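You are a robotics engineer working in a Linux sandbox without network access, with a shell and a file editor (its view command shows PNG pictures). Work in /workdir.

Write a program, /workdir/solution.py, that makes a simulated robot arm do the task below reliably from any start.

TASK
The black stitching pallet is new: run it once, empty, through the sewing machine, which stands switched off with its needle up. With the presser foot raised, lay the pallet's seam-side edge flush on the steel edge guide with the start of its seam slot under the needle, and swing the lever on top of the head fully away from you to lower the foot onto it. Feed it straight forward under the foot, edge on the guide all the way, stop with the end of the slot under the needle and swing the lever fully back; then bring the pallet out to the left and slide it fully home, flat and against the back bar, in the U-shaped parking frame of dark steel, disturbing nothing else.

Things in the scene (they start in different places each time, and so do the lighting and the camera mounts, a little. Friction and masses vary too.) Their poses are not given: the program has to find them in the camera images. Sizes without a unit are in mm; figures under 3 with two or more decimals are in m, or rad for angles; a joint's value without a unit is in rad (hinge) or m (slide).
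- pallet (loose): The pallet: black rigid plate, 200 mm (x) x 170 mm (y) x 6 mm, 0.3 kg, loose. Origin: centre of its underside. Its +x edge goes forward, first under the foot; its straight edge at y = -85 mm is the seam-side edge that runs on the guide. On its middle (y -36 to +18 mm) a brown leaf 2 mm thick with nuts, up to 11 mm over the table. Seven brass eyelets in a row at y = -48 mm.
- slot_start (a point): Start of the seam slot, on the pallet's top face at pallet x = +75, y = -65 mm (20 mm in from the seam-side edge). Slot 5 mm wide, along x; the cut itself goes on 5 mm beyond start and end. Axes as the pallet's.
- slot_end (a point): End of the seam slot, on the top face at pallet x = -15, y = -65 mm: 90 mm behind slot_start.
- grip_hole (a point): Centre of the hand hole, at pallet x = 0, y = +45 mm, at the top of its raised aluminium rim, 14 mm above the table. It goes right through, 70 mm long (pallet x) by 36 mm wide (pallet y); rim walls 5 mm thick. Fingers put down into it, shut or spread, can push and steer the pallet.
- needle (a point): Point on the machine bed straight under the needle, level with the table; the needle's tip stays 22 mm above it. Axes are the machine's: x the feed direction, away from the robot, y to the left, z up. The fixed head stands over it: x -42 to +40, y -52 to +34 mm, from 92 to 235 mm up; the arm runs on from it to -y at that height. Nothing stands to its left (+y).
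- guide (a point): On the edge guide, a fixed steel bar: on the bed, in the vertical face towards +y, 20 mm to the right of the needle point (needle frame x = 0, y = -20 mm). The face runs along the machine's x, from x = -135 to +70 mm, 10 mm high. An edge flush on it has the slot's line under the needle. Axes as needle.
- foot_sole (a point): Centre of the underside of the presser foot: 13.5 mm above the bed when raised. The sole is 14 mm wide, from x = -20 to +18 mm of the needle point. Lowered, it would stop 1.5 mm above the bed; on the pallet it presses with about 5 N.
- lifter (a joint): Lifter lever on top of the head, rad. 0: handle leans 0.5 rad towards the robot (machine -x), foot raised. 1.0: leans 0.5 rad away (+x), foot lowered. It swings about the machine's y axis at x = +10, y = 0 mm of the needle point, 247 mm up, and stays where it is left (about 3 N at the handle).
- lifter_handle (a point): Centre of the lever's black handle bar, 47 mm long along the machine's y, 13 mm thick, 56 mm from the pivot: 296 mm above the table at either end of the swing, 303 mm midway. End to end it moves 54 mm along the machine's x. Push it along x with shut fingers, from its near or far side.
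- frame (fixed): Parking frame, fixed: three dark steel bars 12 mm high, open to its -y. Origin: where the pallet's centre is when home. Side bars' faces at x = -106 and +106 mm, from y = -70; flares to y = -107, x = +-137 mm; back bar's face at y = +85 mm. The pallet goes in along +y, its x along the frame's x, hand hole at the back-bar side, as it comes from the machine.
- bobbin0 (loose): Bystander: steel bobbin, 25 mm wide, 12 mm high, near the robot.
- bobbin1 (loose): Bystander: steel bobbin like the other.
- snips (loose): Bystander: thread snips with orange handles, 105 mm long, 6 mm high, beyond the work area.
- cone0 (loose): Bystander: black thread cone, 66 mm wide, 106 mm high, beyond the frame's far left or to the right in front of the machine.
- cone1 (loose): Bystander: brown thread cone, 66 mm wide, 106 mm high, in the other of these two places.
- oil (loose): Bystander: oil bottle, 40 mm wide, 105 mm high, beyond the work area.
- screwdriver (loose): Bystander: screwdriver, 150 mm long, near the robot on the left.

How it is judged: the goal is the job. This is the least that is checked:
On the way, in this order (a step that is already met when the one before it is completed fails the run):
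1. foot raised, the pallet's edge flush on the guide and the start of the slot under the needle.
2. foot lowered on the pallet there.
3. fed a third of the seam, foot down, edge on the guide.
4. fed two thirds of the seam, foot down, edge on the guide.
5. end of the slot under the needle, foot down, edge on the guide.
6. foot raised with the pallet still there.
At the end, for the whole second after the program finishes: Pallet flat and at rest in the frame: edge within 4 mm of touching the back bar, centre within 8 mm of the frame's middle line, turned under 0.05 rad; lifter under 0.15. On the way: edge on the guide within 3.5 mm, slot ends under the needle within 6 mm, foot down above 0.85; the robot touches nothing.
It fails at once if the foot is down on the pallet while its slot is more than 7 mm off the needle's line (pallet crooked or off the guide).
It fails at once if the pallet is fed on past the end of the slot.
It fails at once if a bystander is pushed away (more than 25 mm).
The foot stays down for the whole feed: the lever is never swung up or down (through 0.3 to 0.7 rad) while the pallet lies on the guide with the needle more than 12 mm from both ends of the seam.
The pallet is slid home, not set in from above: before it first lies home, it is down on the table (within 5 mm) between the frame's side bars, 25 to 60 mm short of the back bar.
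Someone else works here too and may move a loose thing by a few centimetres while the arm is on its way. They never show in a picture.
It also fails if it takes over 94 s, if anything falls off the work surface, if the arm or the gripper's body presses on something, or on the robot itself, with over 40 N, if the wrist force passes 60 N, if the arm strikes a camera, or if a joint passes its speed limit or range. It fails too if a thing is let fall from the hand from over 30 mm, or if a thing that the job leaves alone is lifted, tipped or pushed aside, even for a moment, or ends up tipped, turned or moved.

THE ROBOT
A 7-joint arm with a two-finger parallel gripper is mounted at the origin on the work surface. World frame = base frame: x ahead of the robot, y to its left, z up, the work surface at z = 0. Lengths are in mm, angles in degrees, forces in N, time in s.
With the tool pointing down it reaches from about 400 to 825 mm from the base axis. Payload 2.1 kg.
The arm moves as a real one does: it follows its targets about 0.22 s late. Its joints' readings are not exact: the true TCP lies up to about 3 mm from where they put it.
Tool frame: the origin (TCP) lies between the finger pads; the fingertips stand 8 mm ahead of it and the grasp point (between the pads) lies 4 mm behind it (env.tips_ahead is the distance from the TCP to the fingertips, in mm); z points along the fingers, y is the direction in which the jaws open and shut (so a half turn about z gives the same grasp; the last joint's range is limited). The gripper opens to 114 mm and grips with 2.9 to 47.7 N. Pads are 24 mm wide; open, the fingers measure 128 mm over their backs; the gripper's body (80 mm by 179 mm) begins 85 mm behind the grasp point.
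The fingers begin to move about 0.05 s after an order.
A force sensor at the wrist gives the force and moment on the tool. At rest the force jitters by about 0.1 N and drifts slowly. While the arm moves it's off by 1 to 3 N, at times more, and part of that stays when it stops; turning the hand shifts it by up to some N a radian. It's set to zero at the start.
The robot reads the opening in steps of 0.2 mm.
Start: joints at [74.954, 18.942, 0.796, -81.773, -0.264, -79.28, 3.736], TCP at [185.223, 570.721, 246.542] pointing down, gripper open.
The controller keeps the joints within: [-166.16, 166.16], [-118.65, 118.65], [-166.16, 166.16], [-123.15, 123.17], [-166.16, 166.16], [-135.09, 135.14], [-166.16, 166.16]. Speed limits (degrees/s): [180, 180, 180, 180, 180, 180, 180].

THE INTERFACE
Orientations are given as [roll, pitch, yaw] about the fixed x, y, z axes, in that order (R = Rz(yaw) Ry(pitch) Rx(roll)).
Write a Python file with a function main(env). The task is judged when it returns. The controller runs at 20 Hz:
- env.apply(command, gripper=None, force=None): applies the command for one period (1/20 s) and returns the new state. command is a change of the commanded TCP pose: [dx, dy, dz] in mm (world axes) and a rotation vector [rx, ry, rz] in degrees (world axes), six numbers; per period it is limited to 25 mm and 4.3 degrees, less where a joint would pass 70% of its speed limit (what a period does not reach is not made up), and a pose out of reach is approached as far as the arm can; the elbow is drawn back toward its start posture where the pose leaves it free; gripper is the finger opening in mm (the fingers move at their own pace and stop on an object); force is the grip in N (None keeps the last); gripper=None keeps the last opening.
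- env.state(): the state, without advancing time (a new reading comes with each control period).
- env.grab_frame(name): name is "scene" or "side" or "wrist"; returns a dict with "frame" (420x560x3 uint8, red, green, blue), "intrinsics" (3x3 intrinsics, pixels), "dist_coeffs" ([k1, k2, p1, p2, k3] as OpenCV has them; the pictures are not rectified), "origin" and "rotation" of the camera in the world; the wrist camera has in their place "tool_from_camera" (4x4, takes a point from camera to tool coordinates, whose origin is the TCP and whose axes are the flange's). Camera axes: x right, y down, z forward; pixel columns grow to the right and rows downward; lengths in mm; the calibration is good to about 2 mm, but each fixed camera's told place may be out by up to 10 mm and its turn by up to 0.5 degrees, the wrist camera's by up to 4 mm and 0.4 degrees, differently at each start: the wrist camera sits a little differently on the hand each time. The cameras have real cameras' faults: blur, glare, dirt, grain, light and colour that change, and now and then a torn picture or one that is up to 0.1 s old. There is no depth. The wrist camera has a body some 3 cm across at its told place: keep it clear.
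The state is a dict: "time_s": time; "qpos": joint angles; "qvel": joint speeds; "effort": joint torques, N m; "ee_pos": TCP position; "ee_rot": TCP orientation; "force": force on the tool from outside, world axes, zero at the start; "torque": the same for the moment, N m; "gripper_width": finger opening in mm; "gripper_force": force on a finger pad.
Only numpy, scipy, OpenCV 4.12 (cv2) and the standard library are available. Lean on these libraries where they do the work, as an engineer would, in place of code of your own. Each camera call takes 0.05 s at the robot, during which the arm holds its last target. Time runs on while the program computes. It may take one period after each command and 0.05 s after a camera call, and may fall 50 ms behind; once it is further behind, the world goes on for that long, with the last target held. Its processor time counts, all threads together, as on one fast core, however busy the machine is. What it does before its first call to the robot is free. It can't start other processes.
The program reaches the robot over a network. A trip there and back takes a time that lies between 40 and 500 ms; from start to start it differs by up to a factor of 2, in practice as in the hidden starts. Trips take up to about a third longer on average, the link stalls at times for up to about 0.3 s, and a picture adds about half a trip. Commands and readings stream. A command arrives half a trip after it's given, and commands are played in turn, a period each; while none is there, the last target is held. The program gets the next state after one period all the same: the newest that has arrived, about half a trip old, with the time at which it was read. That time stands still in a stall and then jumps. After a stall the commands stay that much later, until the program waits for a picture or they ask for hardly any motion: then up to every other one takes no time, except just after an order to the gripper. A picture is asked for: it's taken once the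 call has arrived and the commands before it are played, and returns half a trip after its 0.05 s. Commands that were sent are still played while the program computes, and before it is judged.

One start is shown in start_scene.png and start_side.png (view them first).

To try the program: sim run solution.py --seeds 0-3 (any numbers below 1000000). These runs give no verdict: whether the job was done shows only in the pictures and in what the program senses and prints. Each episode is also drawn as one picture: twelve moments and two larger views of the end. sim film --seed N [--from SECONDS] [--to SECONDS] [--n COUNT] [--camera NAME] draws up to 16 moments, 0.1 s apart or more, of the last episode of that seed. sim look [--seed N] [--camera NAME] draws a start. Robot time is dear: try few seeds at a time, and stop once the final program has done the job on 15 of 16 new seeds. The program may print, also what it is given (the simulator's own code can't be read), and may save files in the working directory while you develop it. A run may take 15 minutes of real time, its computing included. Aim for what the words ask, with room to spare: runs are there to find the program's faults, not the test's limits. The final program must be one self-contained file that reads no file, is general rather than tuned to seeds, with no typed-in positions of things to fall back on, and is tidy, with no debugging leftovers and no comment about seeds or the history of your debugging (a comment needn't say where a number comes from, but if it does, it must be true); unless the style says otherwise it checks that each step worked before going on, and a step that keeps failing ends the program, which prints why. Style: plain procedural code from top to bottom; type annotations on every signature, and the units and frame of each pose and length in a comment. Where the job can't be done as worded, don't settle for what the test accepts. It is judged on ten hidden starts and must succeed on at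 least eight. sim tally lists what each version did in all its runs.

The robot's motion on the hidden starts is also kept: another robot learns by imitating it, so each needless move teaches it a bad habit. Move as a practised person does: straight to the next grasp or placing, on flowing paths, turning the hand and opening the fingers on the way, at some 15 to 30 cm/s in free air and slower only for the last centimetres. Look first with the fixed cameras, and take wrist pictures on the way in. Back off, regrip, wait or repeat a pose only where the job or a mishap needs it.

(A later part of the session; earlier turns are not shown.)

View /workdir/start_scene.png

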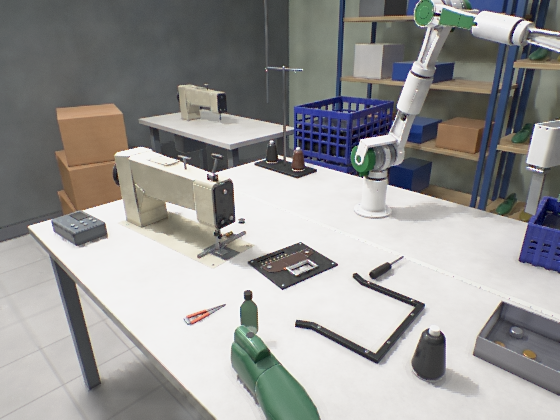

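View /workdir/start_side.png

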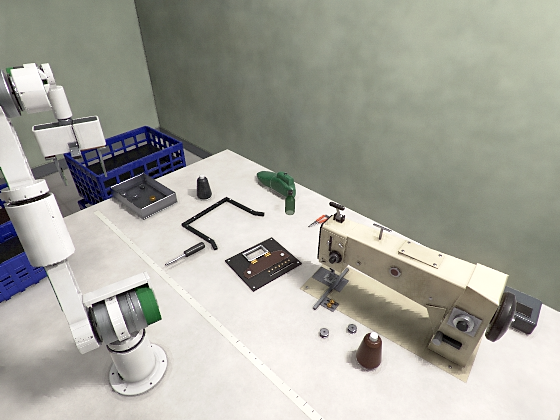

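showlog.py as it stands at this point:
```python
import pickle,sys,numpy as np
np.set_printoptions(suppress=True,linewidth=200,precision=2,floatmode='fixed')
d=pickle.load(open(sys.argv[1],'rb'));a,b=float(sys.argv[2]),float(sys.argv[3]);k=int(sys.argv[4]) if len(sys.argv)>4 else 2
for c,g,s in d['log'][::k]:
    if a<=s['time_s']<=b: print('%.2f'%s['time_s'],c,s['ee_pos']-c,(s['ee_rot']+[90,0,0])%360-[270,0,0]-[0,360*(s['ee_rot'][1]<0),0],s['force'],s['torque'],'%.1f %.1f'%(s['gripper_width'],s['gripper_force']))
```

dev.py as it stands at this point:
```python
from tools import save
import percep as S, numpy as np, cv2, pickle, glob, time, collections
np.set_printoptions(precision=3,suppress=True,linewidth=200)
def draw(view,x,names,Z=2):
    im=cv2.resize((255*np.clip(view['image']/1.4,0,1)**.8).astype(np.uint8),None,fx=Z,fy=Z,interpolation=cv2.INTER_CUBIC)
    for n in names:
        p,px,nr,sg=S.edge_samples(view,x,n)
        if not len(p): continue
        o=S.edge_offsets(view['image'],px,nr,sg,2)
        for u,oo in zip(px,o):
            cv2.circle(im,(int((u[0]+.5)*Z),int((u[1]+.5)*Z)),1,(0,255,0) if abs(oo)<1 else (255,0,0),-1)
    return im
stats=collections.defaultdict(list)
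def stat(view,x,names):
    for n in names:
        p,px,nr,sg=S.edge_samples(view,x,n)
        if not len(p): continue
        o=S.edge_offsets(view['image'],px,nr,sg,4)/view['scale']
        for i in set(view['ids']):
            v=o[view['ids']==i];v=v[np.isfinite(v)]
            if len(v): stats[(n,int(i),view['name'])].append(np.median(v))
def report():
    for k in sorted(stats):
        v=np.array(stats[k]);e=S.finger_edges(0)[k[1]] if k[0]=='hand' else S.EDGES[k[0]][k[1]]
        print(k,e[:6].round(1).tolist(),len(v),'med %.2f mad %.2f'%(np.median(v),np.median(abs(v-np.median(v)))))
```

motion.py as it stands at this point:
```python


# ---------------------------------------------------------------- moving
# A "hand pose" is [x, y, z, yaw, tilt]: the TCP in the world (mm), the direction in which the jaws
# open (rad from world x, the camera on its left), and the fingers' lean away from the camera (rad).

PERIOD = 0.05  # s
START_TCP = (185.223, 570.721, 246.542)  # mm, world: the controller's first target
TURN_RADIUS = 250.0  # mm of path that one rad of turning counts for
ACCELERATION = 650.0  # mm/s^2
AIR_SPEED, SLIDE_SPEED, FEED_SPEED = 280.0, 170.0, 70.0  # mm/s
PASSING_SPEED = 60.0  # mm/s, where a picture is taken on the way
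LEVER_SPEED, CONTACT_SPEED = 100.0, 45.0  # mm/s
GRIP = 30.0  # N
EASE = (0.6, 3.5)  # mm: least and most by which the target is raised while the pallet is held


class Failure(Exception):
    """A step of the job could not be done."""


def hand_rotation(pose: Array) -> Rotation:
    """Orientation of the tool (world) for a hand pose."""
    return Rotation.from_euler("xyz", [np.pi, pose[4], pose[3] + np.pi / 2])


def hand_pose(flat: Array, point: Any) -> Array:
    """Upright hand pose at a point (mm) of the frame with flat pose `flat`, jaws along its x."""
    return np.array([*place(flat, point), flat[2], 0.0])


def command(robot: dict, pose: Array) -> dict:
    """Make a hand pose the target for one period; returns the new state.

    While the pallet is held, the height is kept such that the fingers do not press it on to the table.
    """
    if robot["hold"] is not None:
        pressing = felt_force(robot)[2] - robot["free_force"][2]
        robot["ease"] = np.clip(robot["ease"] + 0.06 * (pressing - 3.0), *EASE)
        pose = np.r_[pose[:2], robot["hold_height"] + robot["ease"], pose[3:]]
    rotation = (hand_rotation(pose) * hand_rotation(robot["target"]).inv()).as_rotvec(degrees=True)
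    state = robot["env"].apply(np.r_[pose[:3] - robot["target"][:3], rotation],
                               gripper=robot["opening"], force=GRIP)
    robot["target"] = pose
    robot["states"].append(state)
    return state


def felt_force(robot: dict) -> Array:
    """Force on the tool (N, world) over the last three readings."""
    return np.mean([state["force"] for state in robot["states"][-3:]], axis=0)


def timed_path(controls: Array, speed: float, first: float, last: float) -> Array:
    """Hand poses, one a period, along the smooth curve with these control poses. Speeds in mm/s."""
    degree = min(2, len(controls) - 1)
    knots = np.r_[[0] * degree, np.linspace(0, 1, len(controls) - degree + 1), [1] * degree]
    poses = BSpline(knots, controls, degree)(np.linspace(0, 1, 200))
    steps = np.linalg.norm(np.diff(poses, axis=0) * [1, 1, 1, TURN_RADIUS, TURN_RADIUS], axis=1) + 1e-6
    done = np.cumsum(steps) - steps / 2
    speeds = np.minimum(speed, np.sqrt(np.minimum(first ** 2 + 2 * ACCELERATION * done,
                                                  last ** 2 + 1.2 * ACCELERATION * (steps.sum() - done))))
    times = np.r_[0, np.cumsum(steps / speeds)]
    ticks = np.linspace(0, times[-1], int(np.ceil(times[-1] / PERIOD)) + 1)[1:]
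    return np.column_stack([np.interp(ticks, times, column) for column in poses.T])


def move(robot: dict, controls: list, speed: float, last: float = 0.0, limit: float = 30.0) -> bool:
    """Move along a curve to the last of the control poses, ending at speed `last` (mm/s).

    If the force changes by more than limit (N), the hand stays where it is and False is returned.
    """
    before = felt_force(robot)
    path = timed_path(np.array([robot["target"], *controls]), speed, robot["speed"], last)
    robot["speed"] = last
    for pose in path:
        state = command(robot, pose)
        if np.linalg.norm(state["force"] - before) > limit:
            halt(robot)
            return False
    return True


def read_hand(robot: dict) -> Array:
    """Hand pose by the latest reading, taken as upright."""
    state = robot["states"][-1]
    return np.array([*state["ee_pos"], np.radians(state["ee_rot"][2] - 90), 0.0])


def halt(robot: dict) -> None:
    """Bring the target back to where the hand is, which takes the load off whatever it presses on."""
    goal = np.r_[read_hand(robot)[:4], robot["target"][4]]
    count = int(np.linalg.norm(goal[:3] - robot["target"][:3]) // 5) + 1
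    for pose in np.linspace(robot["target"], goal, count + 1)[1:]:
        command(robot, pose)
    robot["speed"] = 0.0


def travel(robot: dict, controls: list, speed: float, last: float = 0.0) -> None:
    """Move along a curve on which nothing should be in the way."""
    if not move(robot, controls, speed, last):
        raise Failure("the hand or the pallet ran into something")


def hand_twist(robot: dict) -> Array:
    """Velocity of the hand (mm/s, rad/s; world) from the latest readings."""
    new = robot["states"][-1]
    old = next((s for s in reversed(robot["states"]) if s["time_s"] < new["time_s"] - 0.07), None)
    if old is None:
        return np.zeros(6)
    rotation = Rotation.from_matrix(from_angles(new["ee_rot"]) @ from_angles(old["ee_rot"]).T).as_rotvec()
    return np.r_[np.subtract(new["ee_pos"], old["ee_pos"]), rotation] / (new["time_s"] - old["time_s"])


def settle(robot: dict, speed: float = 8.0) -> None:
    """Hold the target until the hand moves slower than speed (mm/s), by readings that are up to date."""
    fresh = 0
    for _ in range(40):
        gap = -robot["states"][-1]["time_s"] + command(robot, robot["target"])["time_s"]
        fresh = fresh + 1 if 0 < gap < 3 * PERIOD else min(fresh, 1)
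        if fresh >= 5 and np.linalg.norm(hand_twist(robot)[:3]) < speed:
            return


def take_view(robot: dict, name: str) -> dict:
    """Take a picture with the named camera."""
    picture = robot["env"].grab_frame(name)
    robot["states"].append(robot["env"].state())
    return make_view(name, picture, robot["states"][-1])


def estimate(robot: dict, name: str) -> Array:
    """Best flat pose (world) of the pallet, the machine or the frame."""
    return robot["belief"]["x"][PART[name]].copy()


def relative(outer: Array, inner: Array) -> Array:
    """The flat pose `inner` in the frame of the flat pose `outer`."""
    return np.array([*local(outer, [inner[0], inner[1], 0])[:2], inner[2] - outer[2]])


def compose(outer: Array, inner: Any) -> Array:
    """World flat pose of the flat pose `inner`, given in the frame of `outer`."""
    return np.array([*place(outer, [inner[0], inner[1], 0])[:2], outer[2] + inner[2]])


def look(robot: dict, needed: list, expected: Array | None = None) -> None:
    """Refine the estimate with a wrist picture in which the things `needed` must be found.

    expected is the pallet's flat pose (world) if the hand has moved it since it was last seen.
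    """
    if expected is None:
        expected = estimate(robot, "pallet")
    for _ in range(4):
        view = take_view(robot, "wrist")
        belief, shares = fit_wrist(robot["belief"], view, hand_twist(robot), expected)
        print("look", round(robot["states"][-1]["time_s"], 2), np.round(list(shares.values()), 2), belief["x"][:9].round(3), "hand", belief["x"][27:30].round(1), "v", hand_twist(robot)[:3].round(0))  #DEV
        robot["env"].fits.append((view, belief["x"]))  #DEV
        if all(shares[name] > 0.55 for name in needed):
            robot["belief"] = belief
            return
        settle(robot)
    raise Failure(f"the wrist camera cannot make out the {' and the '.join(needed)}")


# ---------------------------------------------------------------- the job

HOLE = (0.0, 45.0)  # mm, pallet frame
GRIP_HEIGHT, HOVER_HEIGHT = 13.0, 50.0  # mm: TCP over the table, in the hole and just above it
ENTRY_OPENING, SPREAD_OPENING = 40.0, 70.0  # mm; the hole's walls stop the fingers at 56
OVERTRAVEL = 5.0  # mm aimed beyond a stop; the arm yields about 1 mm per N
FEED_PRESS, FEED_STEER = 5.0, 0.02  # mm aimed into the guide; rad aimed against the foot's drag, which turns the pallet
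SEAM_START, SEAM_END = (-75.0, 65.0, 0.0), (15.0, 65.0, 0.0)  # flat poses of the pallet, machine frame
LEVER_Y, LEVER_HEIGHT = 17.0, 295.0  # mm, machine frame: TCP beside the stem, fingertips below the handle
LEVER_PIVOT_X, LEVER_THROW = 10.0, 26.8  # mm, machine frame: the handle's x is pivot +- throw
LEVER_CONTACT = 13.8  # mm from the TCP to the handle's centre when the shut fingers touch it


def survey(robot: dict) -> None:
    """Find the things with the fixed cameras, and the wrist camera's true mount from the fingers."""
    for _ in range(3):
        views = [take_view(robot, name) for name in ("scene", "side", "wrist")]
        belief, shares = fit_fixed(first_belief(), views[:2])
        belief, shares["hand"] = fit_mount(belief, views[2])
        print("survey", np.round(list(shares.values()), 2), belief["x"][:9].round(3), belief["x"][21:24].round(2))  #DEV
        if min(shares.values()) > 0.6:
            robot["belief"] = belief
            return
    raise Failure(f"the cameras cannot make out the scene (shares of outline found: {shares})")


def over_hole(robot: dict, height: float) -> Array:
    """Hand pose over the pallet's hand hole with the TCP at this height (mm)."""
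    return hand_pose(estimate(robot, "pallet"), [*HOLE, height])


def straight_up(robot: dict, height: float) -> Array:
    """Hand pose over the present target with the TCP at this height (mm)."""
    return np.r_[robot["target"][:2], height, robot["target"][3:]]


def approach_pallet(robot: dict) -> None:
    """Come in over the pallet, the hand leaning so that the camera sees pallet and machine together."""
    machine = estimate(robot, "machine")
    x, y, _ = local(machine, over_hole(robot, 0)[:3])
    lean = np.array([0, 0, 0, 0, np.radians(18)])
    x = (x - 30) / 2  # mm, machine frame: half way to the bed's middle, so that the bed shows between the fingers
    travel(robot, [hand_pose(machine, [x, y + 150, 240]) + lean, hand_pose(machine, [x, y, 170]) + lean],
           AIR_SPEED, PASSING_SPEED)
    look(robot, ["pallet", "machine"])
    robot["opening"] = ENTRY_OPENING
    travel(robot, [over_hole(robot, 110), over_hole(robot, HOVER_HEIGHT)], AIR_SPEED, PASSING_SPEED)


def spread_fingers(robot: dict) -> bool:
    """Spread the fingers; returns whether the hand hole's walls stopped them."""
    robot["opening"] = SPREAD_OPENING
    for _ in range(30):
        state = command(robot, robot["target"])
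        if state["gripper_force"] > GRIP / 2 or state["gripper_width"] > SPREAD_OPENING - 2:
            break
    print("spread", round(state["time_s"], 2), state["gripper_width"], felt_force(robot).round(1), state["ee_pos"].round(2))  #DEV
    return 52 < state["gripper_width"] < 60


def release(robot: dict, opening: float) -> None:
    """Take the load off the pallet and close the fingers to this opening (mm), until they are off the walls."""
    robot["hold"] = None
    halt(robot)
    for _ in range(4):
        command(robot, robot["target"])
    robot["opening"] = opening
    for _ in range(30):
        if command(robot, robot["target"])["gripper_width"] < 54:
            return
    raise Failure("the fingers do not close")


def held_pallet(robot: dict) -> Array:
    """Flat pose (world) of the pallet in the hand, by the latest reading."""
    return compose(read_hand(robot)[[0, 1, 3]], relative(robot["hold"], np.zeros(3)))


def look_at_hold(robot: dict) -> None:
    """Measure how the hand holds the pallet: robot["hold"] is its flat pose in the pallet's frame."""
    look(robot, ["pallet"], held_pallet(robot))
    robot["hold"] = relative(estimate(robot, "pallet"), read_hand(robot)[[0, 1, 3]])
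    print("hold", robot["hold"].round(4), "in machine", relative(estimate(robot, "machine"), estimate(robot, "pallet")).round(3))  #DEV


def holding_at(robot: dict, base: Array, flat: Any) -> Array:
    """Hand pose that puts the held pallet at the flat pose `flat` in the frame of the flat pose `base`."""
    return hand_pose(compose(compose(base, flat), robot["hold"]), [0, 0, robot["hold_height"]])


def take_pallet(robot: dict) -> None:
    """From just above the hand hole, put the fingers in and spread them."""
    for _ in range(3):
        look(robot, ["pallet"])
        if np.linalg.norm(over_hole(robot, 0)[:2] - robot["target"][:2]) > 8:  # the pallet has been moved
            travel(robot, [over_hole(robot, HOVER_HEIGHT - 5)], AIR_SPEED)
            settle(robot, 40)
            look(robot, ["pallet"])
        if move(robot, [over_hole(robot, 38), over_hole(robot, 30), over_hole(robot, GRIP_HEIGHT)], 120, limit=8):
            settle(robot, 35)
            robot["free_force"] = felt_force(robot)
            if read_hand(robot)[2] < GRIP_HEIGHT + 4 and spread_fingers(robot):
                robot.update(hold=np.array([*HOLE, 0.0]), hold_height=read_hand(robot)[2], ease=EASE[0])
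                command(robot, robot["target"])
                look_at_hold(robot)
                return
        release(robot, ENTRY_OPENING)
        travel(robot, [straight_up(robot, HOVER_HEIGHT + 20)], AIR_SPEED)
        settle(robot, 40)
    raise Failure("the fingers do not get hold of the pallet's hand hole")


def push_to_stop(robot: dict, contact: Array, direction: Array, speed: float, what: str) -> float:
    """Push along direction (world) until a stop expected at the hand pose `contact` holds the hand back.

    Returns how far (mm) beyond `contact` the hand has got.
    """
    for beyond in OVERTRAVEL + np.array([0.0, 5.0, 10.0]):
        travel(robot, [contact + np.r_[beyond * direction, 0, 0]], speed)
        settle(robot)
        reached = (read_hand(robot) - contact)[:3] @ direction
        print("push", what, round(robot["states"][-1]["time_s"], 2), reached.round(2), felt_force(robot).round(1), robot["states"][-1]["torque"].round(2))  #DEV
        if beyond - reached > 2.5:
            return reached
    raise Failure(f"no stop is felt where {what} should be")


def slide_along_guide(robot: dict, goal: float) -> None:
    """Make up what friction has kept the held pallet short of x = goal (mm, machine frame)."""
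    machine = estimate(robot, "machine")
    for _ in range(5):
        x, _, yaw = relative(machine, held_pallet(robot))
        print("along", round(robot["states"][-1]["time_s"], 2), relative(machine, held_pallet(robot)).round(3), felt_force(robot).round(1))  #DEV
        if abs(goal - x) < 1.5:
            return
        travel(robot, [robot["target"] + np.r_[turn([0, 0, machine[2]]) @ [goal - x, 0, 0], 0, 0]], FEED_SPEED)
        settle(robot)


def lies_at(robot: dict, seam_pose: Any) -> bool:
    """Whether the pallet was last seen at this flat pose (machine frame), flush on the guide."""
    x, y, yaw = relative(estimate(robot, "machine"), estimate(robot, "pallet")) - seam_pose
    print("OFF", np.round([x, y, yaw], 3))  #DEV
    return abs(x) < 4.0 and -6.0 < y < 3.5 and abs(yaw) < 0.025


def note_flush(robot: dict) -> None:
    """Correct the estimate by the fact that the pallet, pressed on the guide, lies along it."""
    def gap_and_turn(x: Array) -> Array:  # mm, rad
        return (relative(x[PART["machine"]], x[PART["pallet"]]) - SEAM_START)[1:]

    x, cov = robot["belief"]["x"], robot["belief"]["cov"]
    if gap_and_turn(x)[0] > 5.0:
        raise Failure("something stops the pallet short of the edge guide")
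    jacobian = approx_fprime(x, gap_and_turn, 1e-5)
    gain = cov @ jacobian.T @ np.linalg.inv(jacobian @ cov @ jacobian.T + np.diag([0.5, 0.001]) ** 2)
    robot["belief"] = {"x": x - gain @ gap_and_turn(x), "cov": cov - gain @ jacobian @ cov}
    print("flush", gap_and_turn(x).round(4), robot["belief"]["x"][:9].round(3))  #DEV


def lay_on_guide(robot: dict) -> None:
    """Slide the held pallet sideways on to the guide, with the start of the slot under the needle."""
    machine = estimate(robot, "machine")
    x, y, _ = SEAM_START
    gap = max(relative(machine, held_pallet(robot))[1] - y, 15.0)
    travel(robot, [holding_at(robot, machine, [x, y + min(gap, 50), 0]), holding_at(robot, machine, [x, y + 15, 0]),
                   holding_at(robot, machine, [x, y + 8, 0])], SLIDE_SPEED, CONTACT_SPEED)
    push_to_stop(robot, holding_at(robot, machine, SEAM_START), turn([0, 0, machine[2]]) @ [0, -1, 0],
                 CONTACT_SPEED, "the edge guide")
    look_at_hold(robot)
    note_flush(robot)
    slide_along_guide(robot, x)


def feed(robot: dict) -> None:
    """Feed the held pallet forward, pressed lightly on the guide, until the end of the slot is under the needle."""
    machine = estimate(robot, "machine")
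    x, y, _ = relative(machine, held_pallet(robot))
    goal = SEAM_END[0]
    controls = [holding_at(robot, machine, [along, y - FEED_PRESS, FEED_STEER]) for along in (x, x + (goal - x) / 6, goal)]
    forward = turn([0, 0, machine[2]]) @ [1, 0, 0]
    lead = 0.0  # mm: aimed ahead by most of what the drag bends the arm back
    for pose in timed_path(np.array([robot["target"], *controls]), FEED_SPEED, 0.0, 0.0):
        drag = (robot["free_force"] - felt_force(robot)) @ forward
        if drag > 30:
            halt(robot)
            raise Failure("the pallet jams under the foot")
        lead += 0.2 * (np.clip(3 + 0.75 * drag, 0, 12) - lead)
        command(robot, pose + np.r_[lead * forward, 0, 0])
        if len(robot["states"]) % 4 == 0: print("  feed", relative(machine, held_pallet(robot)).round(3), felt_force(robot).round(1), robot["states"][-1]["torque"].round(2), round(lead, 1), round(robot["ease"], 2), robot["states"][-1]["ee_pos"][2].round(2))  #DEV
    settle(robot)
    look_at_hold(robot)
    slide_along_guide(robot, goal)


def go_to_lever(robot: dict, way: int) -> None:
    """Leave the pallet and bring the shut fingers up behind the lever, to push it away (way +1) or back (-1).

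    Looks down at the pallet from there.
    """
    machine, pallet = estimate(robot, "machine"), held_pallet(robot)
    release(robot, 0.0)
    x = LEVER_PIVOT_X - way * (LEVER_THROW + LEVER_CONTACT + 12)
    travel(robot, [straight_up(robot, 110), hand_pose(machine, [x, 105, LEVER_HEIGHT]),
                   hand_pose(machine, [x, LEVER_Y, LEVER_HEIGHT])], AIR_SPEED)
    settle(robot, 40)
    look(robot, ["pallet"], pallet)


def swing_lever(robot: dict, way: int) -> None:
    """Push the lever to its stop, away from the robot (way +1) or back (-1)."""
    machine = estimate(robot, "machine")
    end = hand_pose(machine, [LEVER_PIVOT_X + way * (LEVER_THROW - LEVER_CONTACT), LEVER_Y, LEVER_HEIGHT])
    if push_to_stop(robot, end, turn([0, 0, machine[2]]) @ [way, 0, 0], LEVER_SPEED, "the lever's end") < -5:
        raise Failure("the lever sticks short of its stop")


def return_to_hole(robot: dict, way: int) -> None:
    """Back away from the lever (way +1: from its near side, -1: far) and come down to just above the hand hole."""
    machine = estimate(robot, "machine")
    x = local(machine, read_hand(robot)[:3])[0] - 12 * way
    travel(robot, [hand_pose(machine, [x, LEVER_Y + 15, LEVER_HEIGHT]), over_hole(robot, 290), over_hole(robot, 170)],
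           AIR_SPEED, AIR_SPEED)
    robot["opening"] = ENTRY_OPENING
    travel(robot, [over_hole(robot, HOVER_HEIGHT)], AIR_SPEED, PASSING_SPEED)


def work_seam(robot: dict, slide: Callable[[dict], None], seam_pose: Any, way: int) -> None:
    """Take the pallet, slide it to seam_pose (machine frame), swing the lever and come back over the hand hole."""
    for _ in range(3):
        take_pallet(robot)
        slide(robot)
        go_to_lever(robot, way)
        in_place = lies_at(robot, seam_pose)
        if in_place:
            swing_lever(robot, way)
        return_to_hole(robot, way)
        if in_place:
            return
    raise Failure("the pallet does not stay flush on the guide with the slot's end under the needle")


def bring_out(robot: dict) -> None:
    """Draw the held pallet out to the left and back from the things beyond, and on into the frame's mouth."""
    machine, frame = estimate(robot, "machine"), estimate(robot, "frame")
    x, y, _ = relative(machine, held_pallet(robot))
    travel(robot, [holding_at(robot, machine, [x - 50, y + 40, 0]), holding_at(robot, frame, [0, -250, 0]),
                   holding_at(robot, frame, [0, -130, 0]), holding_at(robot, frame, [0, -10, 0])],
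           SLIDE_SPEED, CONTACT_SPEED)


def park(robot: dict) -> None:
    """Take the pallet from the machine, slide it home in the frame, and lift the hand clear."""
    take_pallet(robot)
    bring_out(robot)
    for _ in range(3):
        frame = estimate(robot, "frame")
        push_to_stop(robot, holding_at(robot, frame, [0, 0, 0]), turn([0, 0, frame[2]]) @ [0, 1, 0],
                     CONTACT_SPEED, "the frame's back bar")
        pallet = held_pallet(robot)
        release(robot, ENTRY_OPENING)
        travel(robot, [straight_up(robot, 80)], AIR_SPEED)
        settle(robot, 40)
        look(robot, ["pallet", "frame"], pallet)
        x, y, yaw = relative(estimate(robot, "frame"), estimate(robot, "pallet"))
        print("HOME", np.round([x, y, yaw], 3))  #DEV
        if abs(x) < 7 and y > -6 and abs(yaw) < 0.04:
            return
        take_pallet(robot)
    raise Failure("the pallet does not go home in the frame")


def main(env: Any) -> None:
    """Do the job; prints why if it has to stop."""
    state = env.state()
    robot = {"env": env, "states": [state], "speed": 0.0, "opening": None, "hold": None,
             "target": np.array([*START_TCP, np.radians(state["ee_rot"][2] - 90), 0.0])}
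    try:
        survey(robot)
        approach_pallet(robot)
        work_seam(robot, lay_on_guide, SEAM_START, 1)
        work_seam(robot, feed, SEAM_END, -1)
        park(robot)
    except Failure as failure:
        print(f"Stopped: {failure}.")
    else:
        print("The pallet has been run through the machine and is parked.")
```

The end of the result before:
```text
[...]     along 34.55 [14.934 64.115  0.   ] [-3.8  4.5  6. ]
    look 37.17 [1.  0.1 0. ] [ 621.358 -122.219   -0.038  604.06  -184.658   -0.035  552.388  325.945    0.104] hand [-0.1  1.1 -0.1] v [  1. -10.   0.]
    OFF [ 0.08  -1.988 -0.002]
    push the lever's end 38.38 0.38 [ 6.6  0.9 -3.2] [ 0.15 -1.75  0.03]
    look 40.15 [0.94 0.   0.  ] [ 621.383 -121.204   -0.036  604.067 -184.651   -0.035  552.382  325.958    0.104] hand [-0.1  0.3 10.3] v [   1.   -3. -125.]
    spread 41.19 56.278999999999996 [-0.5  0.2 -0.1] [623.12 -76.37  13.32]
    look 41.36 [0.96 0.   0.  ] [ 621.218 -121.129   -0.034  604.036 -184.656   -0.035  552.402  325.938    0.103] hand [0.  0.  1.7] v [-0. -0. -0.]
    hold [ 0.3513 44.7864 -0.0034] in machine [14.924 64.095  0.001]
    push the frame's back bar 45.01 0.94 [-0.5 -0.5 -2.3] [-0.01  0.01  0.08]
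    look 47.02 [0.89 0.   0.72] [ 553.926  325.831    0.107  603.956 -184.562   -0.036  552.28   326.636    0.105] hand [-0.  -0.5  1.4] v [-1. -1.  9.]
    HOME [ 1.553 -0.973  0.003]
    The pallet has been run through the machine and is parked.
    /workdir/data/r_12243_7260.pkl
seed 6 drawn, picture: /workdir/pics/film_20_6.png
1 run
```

```bash
cd /workdir; python3 showlog.py data/r_12243_7260.pkl 25.6 28.3 2; python3 showlog.py data/r_12243_7260.pkl 5.6 7.4 2
```

```text
25.76 [534.57 -75.35  13.89] [-1.24  2.71 -0.60] [-0.04 -0.00 87.93] [0.09 0.39 0.88] [ 0.01  0.05 -0.00] 56.3 30.0
25.86 [540.89 -77.90  13.89] [-7.56  5.27 -0.61] [-0.04 -0.01 87.95] [0.17 0.57 1.40] [ 0.01  0.05 -0.11] 56.3 30.0
25.95 [548.31 -78.17  13.89] [-14.97   5.48  -0.61] [ 0.13 -0.14 87.98] [-2.95  2.98  4.39] [ 0.51 -0.33 -0.37] 56.3 30.1
26.05 [556.29 -78.45  14.05] [-22.85   5.51  -0.35] [ 0.71 -0.28 88.30] [-12.10   6.02  14.25] [ 1.10  0.89 -0.37] 56.3 30.3
26.15 [565.86 -78.79  15.04] [-31.72   5.73  -1.30] [ 1.43 -0.38 88.61] [-18.82   7.50  21.49] [ 1.46  2.39 -0.24] 56.3 30.4
26.25 [575.09 -79.11  16.79] [-38.15   6.64  -2.73] [ 2.05 -0.50 88.49] [-23.66   8.99  27.47] [ 1.74  3.61 -0.42] 56.3 30.5
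26.35 [583.51 -79.41  16.79] [-36.91   7.06  -2.64] [ 1.84 -0.52 88.33] [-16.31   7.63  16.79] [ 1.56  3.34 -0.60] 56.3 30.2
26.45 [591.41 -79.68  16.79] [-35.92   6.81  -2.63] [ 1.86 -0.50 88.42] [-16.41   7.02  14.91] [ 1.45  3.17 -0.56] 56.3 30.2
26.55 [598.99 -79.95  16.79] [-34.61   6.61  -2.62] [ 1.83 -0.48 88.47] [-15.73   6.47  13.81] [ 1.36  3.05 -0.54] 56.3 30.2
26.66 [606.35 -80.21  16.79] [-32.96   6.47  -2.63] [ 1.82 -0.47 88.49] [-14.81   6.46  12.30] [ 1.30  2.99 -0.53] 56.3 30.2
26.75 [613.58 -80.46  16.79] [-32.94   6.41  -2.64] [ 1.82 -0.47 88.50] [-14.27   6.52  12.55] [ 1.29  2.97 -0.52] 56.3 30.2
26.86 [620.72 -80.71  16.79] [-31.80   6.26  -2.66] [ 1.81 -0.46 88.46] [-14.61   5.85  12.02] [ 1.24  2.96 -0.56] 56.3 30.1
26.95 [627.80 -80.96  16.79] [-32.04   6.17  -2.67] [ 1.80 -0.45 88.42] [-13.49   5.85  11.05] [ 1.21  2.95 -0.59] 56.3 30.1
27.05 [632.71 -81.13  16.79] [-29.50   5.93  -2.69] [ 1.77 -0.44 88.40] [-13.08   5.75  11.20] [ 1.17  2.94 -0.62] 56.3 30.1
27.15 [633.94 -81.18  16.79] [-23.77   5.61  -2.70] [ 1.77 -0.43 88.36] [-12.85   6.10  11.01] [ 1.15  2.95 -0.63] 56.3 30.1
27.26 [633.94 -81.18  16.79] [-18.00   5.30  -2.71] [ 1.76 -0.42 88.33] [-13.38   5.29  11.53] [ 1.13  2.97 -0.65] 56.3 30.1
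27.35 [633.94 -81.18  16.79] [-15.39   5.15  -2.72] [ 1.76 -0.42 88.31] [-13.35   4.79  11.29] [ 1.13  2.97 -0.68] 56.3 30.1
27.46 [633.94 -81.18  16.79] [-14.01   5.08  -2.72] [ 1.76 -0.42 88.30] [-13.35   5.41  10.96] [ 1.12  2.96 -0.68] 56.3 30.1
27.55 [633.94 -81.18  16.79] [-13.54   5.06  -2.72] [ 1.76 -0.42 88.30] [-13.32   5.51  10.86] [ 1.13  2.94 -0.67] 56.3 30.1
27.78 [636.22 -81.26  16.79] [-15.51   5.11  -2.73] [ 1.76 -0.42 88.29] [-13.37   5.38  10.94] [ 1.12  2.95 -0.68] 56.3 30.1
27.88 [637.76 -81.31  16.79] [-16.70   5.15  -2.72] [ 1.77 -0.42 88.29] [-13.45   5.42  10.68] [ 1.12  2.93 -0.68] 56.3 30.1
27.98 [637.76 -81.31  16.79] [-15.29   5.06  -2.71] [ 1.76 -0.42 88.29] [-13.33   4.82  10.99] [ 1.11  2.93 -0.69] 56.3 30.1
28.07 [637.76 -81.31  16.79] [-14.20   5.01  -2.73] [ 1.76 -0.41 88.29] [-13.13   5.18  10.65] [ 1.11  2.95 -0.68] 56.3 30.1
28.18 [637.76 -81.31  16.79] [-13.55   4.97  -2.72] [ 1.76 -0.41 88.28] [-13.08   5.33  10.82] [ 1.10  2.95 -0.69] 56.3 30.1
28.28 [628.73 -78.00  14.97] [-4.27  1.65 -0.91] [ 1.76 -0.41 88.28] [-13.23   5.15  10.86] [ 1.12  2.96 -0.69] 56.3 30.1
5.69 [535.75  95.29  43.99] [-0.16  1.04  1.10] [ 0.00 -0.02 84.11] [-0.48  0.14  0.45] [ 0.01  0.01 -0.01] 40.1 0.0
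5.80 [535.64  94.94  37.26] [-0.10  1.81  7.67] [-0.00 -0.01 84.15] [-0.48 -0.07  0.02] [ 0.00  0.02 -0.01] 40.1 0.0
5.90 [535.63  94.88  26.15] [ 0.11  1.99 17.36] [-0.04 -0.02 84.16] [-0.22  0.26  0.22] [ 0.01  0.00 -0.00] 40.1 0.0
6.00 [535.63  94.88  18.05] [ 0.17  1.71 20.17] [-0.05 -0.03 84.12] [-0.44  0.42  0.08] [ 0.02  0.03 -0.01] 40.1 0.0
6.09 [535.63  94.88  13.75] [-0.01  0.83 17.00] [-0.01  0.01 84.05] [-0.92 -0.40  1.13] [ 0.01  0.01 -0.01] 40.1 0.0
6.20 [535.63  94.88  13.00] [-0.23  0.22  9.35] [ 0.03  0.03 83.99] [-0.80  0.36  0.23] [ 0.00  0.01 -0.01] 40.1 0.0
6.30 [535.63  94.88  13.00] [-0.22  0.13  7.49] [ 0.14  0.03 84.02] [-3.98  1.16 21.95] [0.36 0.61 0.02] 40.1 11.0
6.40 [535.63  94.88  13.00] [-0.17  0.13  7.36] [ 0.15  0.01 84.02] [-7.24  0.75 27.07] [0.35 1.28 0.04] 39.9 13.5
6.50 [535.46  95.00  20.36] [ 0.03  0.01 -0.05] [ 0.17  0.01 84.02] [-8.69  0.58 29.22] [0.34 1.59 0.06] 39.9 14.6
6.60 [535.46  95.00  20.36] [0.04 0.01 0.01] [ 0.17  0.02 84.01] [-8.16  0.49 25.92] [0.28 1.51 0.05] 39.9 12.9
6.70 [535.46  95.00  20.36] [0.01 0.03 0.26] [ 0.16  0.04 83.99] [-5.10  0.36 15.90] [0.17 0.86 0.04] 39.9 8.0
6.79 [535.46  95.00  21.38] [-0.01  0.03 -0.67] [ 0.18  0.05 83.98] [-3.51  0.44 12.85] [0.15 0.55 0.03] 39.9 6.3
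6.89 [535.46  95.00  27.79] [-0.03  0.03 -7.03] [ 0.18  0.06 83.97] [-2.65  0.41 10.79] [0.15 0.34 0.03] 39.9 5.4
6.99 [535.46  95.00  40.07] [ -0.05   0.05 -19.03] [ 0.17  0.06 83.94] [-0.80  0.36  3.19] [0.07 0.00 0.01] 39.9 1.6
7.09 [535.46  95.00  52.86] [ -0.50  -0.16 -29.30] [ 0.15  0.06 83.92] [-0.15  0.37  0.04] [ 0.01 -0.04 -0.01] 40.1 0.0
7.19 [535.46  95.00  62.10] [ -5.22  -1.41 -30.38] [ 0.77  0.26 83.88] [-0.56 -0.16 -0.49] [-0.01  0.05 -0.01] 40.1 0.0
7.29 [535.46  95.00  67.81] [ -2.64  -0.95 -23.99] [ 0.37  0.13 83.87] [-0.29  0.11  0.76] [ 0.01  0.01 -0.01] 40.1 0.0
7.39 [535.46  95.00  70.00] [  0.39  -0.13 -15.19] [-0.09 -0.03 83.89] [-0.18  0.57  0.78] [-0.00 -0.00 -0.01] 40.1 0.0
```

```bash
cd /workdir; python3 - <<'E'
def rep(a,b):
    global s
    assert s.count(a)==1,a
    s=s.replace(a,b)
s=open('motion.py').read()
rep('''def timed_path(controls: Array, speed: float, first: float, last: float) -> Array:
    """Hand poses, one a period, along the smooth curve with these control poses. Speeds in mm/s."""''','''def timed_path(controls: Array, speed: float, first: float, last: float, acceleration: float = ACCELERATION) -> Array:
    """Hand poses, one a period, along the smooth curve with these control poses.

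    speed, first and last are the top, starting and final speeds (mm/s); acceleration is in mm/s^2.
    """''')
rep("2 * ACCELERATION * done","2 * acceleration * done");rep("1.2 * ACCELERATION","1.2 * acceleration")
rep("GRIP = 30.0","GRIP = 40.0");rep("(0.6, 3.5)","(0.6, 5.5)")
rep("FEED_PRESS, FEED_STEER = 5.0, 0.02  # mm aimed into the guide; rad aimed against the foot's drag, which turns the pallet\n","FEED_PRESS, FEED_LIFT = 6.0, 2.2  # mm aimed into the guide, and upward (drag bends the arm down as well as back)\nFEED_ACCELERATION = 200.0  # mm/s^2\n")
a=s.index("    controls = [holding_at(robot, machine, [along");b=s.index("        if len(robot[\"states\"]) % 4")
s=s[:a]+'''    robot["hold_height"] += FEED_LIFT
    controls = [holding_at(robot, machine, [along, y - FEED_PRESS, 0]) for along in (x + (goal - x) / 15, x + (goal - x) / 5, goal)]
    forward = turn([0, 0, machine[2]]) @ [1, 0, 0]
    lead = steer = 0.0  # mm ahead and rad to the left: the foot's drag holds the pallet back and turns it to the right
    for pose in timed_path(np.array([robot["target"], *controls]), FEED_SPEED, 0.0, 0.0, FEED_ACCELERATION):
        drag = (robot["free_force"] - felt_force(robot)) @ forward
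        if drag > 32:
            halt(robot)
            raise Failure("the pallet jams under the foot")
        lead += 0.12 * (np.clip(3 + 0.75 * drag, 0, 14) - lead)
        steer += 0.2 * (np.clip(0.02 + 0.002 * drag, 0, 0.045) - steer)
        command(robot, pose + np.r_[lead * forward, steer, 0])
'''+s[b:]
open('motion.py','w').write(s)
E
cat percep.py motion.py wrap.py > devrun.py; sim run devrun.py --seeds 6,7 | grep -v "  look"
```

```text
seed 6: ran (31.67 s, 0.86 s of it while the program computed)
  peaks (forces smoothed over 0.04 s; joint_speed as a share of its limit): {'wrist_N': 24.52, 'joint_speed': 0.27}
  printed:
    survey [0.97 0.96 1.   0.93] [ 533.12    42.249   -0.108  606.357 -178.845   -0.039  553.984  332.487    0.109] [-1.34 -1.31  3.42]
    spread 6.03 56.446 [-0.6  0.3  0.5] [535.64  81.1   13.19]
    hold [ 0.0347 44.9413  0.0002] in machine [-81.801 218.091  -0.068]
    push the edge guide 7.91 1.19 [-0.2  1.5 -2. ] [ 0.56 -0.07  0.08]
    hold [ 0.6637 44.7751 -0.002 ] in machine [-77.038  63.497   0.002]
    flush [-1.5031  0.0021] [ 529.779 -117.689   -0.035  604.451 -184.717   -0.035  552.055  325.607    0.106]
    along 8.03 [-77.088  64.31   -0.001] [-0.7  2.8 -1.7]
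    along 8.43 [-76.884  64.315  -0.001] [-6.   6.3  4. ]
    along 8.83 [-75.221  64.322  -0.001] [-5.9  6.4  3.6]
    OFF [ 1.609 -0.729 -0.003]
    push the lever's end 12.7 -0.21 [-7.4  0.3 -2.6] [ 0.24  1.68 -0.03]
    spread 15.62 56.446 [-0.4  0.3  0.7] [534.54 -72.97  13.28]
    hold [ 0.34   44.8604 -0.0014] in machine [-73.608  64.542  -0.002]
      feed [-73.603  64.54   -0.002] [0.6 0.2 1. ] [ 0.04  0.12 -0.08] 0.3 0.6 13.28
      feed [-73.684  64.452  -0.001] [ 1.   0.1 -0.2] [-0.01 -0.29 -0.2 ] 1.0 0.6 13.3
      feed [-73.476  64.351  -0.   ] [-1.6  2.1 -2. ] [ 0.77 -0.26 -0.62] 1.6 0.6 14.48
      feed [-70.065  64.12    0.004] [-16.7   8.2  14.3] [ 1.6   2.11 -0.69] 4.3 1.18 15.61
      feed [-53.694  64.025   0.005] [-14.8   7.3  10.5] [ 1.35  1.72 -1.03] 8.2 3.7 15.48
      feed [-36.535  63.938   0.006] [-9.9  6.6  1.6] [ 1.11  1.33 -1.43] 9.9 4.62 15.57
      feed [-21.157  63.99    0.008] [-9.7  5.9 -0.3] [ 1.15  1.31 -1.55] 9.9 4.1 15.9
      feed [-7.365 64.156  0.011] [-9.7  6.  -0.5] [ 1.13  1.21 -1.57] 10.0 3.25 15.75
      feed [-0.923 64.121  0.011] [-10.2   6.6  -0.2] [ 1.11  1.21 -1.57] 10.1 2.43 15.61
    hold [ 1.6912 44.1666  0.0102] in machine [14.325 64.377  0.002]
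    along 18.21 [14.325 64.377  0.002] [-11.3   6.2   4.1]
    OFF [ 1.34  -1.201 -0.001]
    push the lever's end 22.13 -0.06 [ 7.  1. -3.] [ 0.15 -1.85  0.04]
    spread 24.95 56.446 [-0.3  0.1  0.2] [623.78 -76.22  13.32]
    hold [ 0.3327 44.8747 -0.005 ] in machine [16.116 64.448  0.003]
    push the frame's back bar 28.68 1.01 [-0.4 -0.7 -2.3] [0.02 0.02 0.05]
    HOME [ 0.381 -1.228 -0.003]
    The pallet has been run through the machine and is parked.
    /workdir/data/r_12243_7260.pkl
seed 7: ran (34.87 s, 0.85 s of it while the program computed)
  peaks (forces smoothed over 0.04 s; joint_speed as a share of its limit): {'wrist_N': 23.58, 'joint_speed': 0.64}
  printed:
    survey [0.96 1.   1.   0.86] [ 491.696   51.144    0.208  603.294 -147.568   -0.087  553.959  343.63    -0.065] [-1.47  0.82  1.34]
    spread 6.78 56.446 [-0.4  0.3  1.1] [488.14  87.92  13.26]
    hold [ 0.0036 44.5453 -0.0005] in machine [-126.379  187.013    0.293]
    push the edge guide 8.75 3.03 [-0.3  0.5 -1.5] [ 0.01 -0.01 -0.  ]
    push the edge guide 9.2 4.73 [ 0.3  4.5 -2.1] [ 1.09  0.06 -0.  ]
    hold [ 0.4134 44.1617 -0.0003] in machine [-74.944  63.616   0.004]
    flush [-1.3843  0.0039] [ 538.029  -85.794   -0.084  607.107 -156.343   -0.084  551.806  334.862   -0.062]
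    along 9.32 [-74.757  64.453   0.001] [ 0.4  5.4 -1.9]
    OFF [-0.336 -0.803 -0.003]
    push the lever's end 13.78 2.0 [-5.8 -0.1 -3. ] [ 0.03  1.32 -0.02]
    spread 16.74 56.446 [-0.5  0.2  0.4] [542.26 -41.31  13.28]
    hold [ 0.3017 44.8542 -0.002 ] in machine [-74.966  64.844  -0.   ]
      feed [-74.971  64.855  -0.   ] [0.7 0.1 0.6] [ 0.04 -0.04 -0.11] 0.8 0.6 13.29
      feed [-75.007  64.668   0.002] [ 1.6  0.4 -3.1] [ 0.23 -0.5  -0.38] 1.2 0.6 14.13
      feed [-74.596  64.592   0.003] [-7.3  5.6  4.4] [ 1.3   1.15 -0.73] 2.2 0.6 15.22
      feed [-64.03   64.466   0.004] [-15.6   7.9  12.9] [ 1.35  1.69 -0.84] 6.3 2.33 15.64
      feed [-47.192  64.395   0.005] [-12.7   7.2   6.7] [ 1.22  1.5  -1.26] 9.3 4.31 15.78
      feed [-30.241  64.391   0.007] [-9.2  6.4  1.3] [ 1.15  1.29 -1.53] 10.2 4.68 15.98
      feed [-15.063  64.526   0.009] [-9.2  6.3 -0.2] [ 1.14  1.22 -1.57] 10.2 4.13 16.11
      feed [-1.192 64.411  0.012] [-9.6  6.6 -0.3] [ 1.07  1.05 -1.48] 10.3 3.4 15.91
      feed [ 8.466 64.294  0.013] [-9.6  6.1  0.3] [ 1.04  1.04 -1.48] 10.3 2.72 15.63
    hold [ 2.0111 44.4508  0.0064] in machine [13.323 64.514  0.007]
    along 19.14 [13.323 64.514  0.007] [-10.3   5.8   2.3]
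    along 19.54 [14.988 64.433  0.007] [-10.5   5.9   2.5]
    OFF [ 1.677 -0.645  0.002]
    push the lever's end 23.42 -1.51 [ 7.9 -0.3 -3.9] [-0.14 -2.13  0.05]
    spread 26.24 56.446 [-0.1  0.1  0. ] [633.52 -49.43  13.33]
    hold [ 0.163  44.8677 -0.0017] in machine [16.819 64.479  0.003]
    push the frame's back bar 30.02 2.81 [ 1.8 -1.3 -2.7] [-0.26 -0.43  0.07]
    push the frame's back bar 30.47 2.98 [ 2.7 -5.6 -2.6] [-1.08 -0.9   0.1 ]
    Stopped: the wrist camera cannot make out the pallet and the frame.
    /workdir/data/r_12149_7146.pkl
seed 6 drawn, picture: /workdir/pics/film_22_6.png
seed 7 drawn, picture: /workdir/pics/film_22_7.png
2 run
```

```bash
cd /workdir; cat > t6.py <<'E'
from dev import *
import sys
d=pickle.load(open(sys.argv[1],'rb'));P=d['pics'][-len(d['fits']):];ims=[]
for (n,f,s,i),x in zip(P,d['fits']): print(round(s['time_s'],2),x[:9],x[21:24],x[27:30])
for k in map(int,sys.argv[2:]):
    n,f,s,i=P[k];w=S.make_view(n,f,s);x=d['fits'][k];S.mask_hand(w,x);ims.append(draw(w,x,S.EDGES)[:680,160:960])
if len(ims)%2: ims.append(ims[0]*0)
save('o.png',np.vstack([np.hstack(ims[i:i+2]) for i in range(0,len(ims),2)]))
q=np.array([np.abs(s['qvel']) for c,g,s in d['log']]);k=q.max(1).argmax();print(d['log'][k][2]['time_s'],q[k])
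E
python3 t6.py data/r_12149_7146.pkl 0 1 -4 -1;  python3 showlog.py data/r_12149_7146.pkl 3.2 6 2
```

View /workdir/pics/o.png

```text
3.91 [ 495.836   52.22     0.207  608.186 -150.434   -0.085  553.667  339.314   -0.063] [-1.65   1.565  1.422] [-0.871 17.396  8.451]
5.03 [ 498.601   44.097    0.208  608.088 -152.331   -0.085  552.971  336.821   -0.062] [-1.717  1.315  1.434] [ 1.919 -0.36  10.587]
5.72 [ 497.877   43.981    0.211  607.597 -152.055   -0.084  552.303  336.984   -0.063] [-1.566  1.206  1.36 ] [0.455 0.033 2.099]
6.95 [ 497.408   44.357    0.21   607.703 -152.57    -0.084  552.072  336.348   -0.062] [-1.485  1.077  1.309] [0.052 0.261 1.989]
9.32 [ 537.992  -85.873   -0.083  607.134 -155.751   -0.087  551.898  335.212   -0.062] [-1.31   1.346  1.253] [0.037 0.458 1.079]
12.53 [ 537.418  -86.295   -0.087  607.107 -156.583   -0.084  551.891  334.935   -0.062] [-1.34   1.431  1.25 ] [-0.232  0.252  0.99 ]
15.69 [ 537.452  -86.194   -0.084  607.352 -156.808   -0.084  551.964  334.955   -0.062] [-1.379  1.398  1.262] [ 1.258  1.08  10.209]
16.92 [ 538.163  -85.985   -0.085  607.383 -156.93    -0.085  551.934  334.905   -0.062] [-1.304  1.371  1.213] [0.016 0.126 1.82 ]
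19.14 [ 626.176  -93.773   -0.078  607.453 -156.931   -0.085  551.946  334.942   -0.062] [-1.308  1.317  1.215] [-0.209  0.026 -0.108]
22.27 [ 629.407  -94.232   -0.083  607.336 -156.942   -0.085  551.995  334.991   -0.062] [-1.34   1.371  1.201] [-0.004  1.032  1.411]
25.19 [ 629.584  -94.136   -0.082  607.416 -156.924   -0.085  552.018  335.058   -0.062] [-1.36   1.311  1.204] [ 0.063  0.589 10.778]
26.42 [ 629.686  -94.117   -0.082  607.47  -156.941   -0.085  552.     335.061   -0.062] [-1.298  1.272  1.157] [ 0.004 -0.006  2.185]
32.14 [ 552.662  338.311   -0.066  607.756 -156.637   -0.087  554.132  337.242   -0.069] [-1.605  1.369  1.296] [-0.861 -0.662 -4.832]
32.52 [ 552.859  338.354   -0.065  607.756 -156.648   -0.087  554.016  337.193   -0.069] [-1.607  1.357  1.304] [-0.967 -0.812 -4.719]
32.89 [ 552.589  338.128   -0.063  607.686 -156.69    -0.087  554.236  337.078   -0.069] [-1.585  1.468  1.295] [-0.907 -1.087 -3.711]
33.27 [ 552.861  338.421   -0.062  607.755 -156.645   -0.087  553.971  337.159   -0.069] [-1.612  1.343  1.308] [-0.815 -0.945 -4.96 ]
31.0667 [ 5.315  0.311  0.587  0.032  0.514  5.813 52.131]
3.28 [526.43 161.95 196.86] [-28.59  63.36  18.92] [-0.31 15.10 83.39] [ 0.63 -0.34  0.20] [ 0.17 -0.02 -0.01] 113.6 0.0
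3.38 [532.98 140.72 190.07] [-22.37  60.81  20.11] [-0.33 15.79 83.85] [-0.98  0.18  0.67] [ 0.16 -0.01  0.00] 113.6 0.0
3.48 [536.67 122.76 183.64] [-15.18  54.69  20.28] [-0.33 16.38 84.20] [-0.48  0.46 -0.74] [ 0.16 -0.01  0.01] 113.6 0.0
3.58 [538.20 108.33 177.93] [-8.19 45.19 19.59] [-0.36 16.91 84.32] [ 0.10  0.50 -0.27] [ 0.10 -0.04  0.01] 113.6 0.0
3.68 [538.37  97.53 173.29] [-3.29 36.73 17.56] [-0.34 17.25 84.52] [ 0.12 -0.05  0.23] [ 0.16 -0.02  0.00] 113.6 0.0
3.78 [537.96  90.33 170.00] [-0.54 27.67 13.84] [-0.24 17.57 84.67] [-0.43  0.01 -0.12] [ 0.16 -0.02  0.00] 113.6 0.0
4.01 [534.47  90.74 165.85] [3.57 4.87 6.39] [ 0.00 17.96 84.87] [ 0.04  0.06 -0.45] [ 0.17 -0.01  0.00] 113.6 0.0
4.11 [528.63  91.41 158.55] [ 9.05  1.15 10.49] [ 0.06 17.88 85.16] [-0.04 -0.01 -0.69] [ 0.19 -0.03  0.01] 105.2 0.0
4.21 [520.55  92.34 147.57] [14.77 -1.42 17.96] [ 0.08 17.10 85.90] [-0.23 -0.39 -0.47] [ 0.17 -0.02  0.00] 92.4 0.0
4.31 [510.88  93.46 132.52] [19.83 -2.13 27.30] [ 0.08 15.45 87.37] [0.01 0.31 0.32] [ 0.14 -0.01 -0.00] 78.8 0.0
4.41 [501.99  94.48 115.71] [21.77 -1.14 34.86] [ 0.16 13.02 89.63] [0.19 0.18 0.12] [ 0.18 -0.00  0.00] 65.5 0.0
4.51 [495.18  95.27  99.07] [20.28 -1.73 38.92] [ 0.29 10.15 92.42] [-0.49  0.42 -0.25] [ 0.10  0.01 -0.00] 51.9 0.0
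4.61 [490.53  95.81  83.23] [16.42 -1.72 39.84] [ 0.37  7.23 95.27] [-1.07  0.77 -0.10] [ 0.08  0.03 -0.01] 41.9 0.0
4.71 [487.89  96.11  69.12] [11.74 -1.61 38.16] [ 0.35  4.70 97.61] [ 0.06 -0.25  0.59] [ 0.06  0.03 -0.00] 40.2 0.0
4.81 [486.80  96.23  57.80] [ 7.35 -2.34 34.77] [ 0.23  2.75 99.26] [-0.74  0.99  0.52] [ 0.04  0.04 -0.00] 40.1 0.0
4.91 [486.59  96.26  50.00] [ 2.54 -2.44 29.35] [  0.33   1.46 100.45] [-0.65 -0.07 -0.33] [ 0.02  0.02 -0.00] 40.1 0.0
5.20 [488.27  91.27  46.93] [-1.97  4.37  7.03] [  0.10   0.14 101.66] [-0.47  0.13 -0.07] [ 0.01  0.02 -0.00] 40.1 0.0
5.30 [489.19  88.53  45.25] [-2.50  7.26  6.09] [  0.03   0.05 101.82] [-0.60 -0.12 -0.12] [0.01 0.03 0.00] 40.1 0.0
5.40 [489.33  88.13  45.00] [-1.88  6.39  3.76] [  0.01   0.00 101.96] [-0.10  0.28 -0.24] [0.02 0.02 0.00] 40.1 0.0
5.50 [489.33  88.13  45.00] [-0.90  2.75  1.78] [  0.01   0.01 101.83] [-0.48  0.45 -0.01] [0.00 0.02 0.00] 40.1 0.0
5.60 [489.33  88.13  45.00] [-0.20 -0.29  0.77] [  0.02   0.02 101.65] [-0.32 -0.15 -0.24] [-0.03  0.01 -0.00] 40.1 0.0
5.83 [488.92  88.06  41.44] [ 0.44 -0.27  3.69] [  0.00  -0.02 101.70] [-0.57  0.26  0.06] [ 0.00  0.01 -0.01] 40.1 0.0
5.92 [488.46  87.98  31.66] [ 0.96  0.02 13.03] [ -0.02  -0.02 101.74] [-0.27  0.30  0.10] [0.01 0.01 0.00] 40.1 0.0
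```

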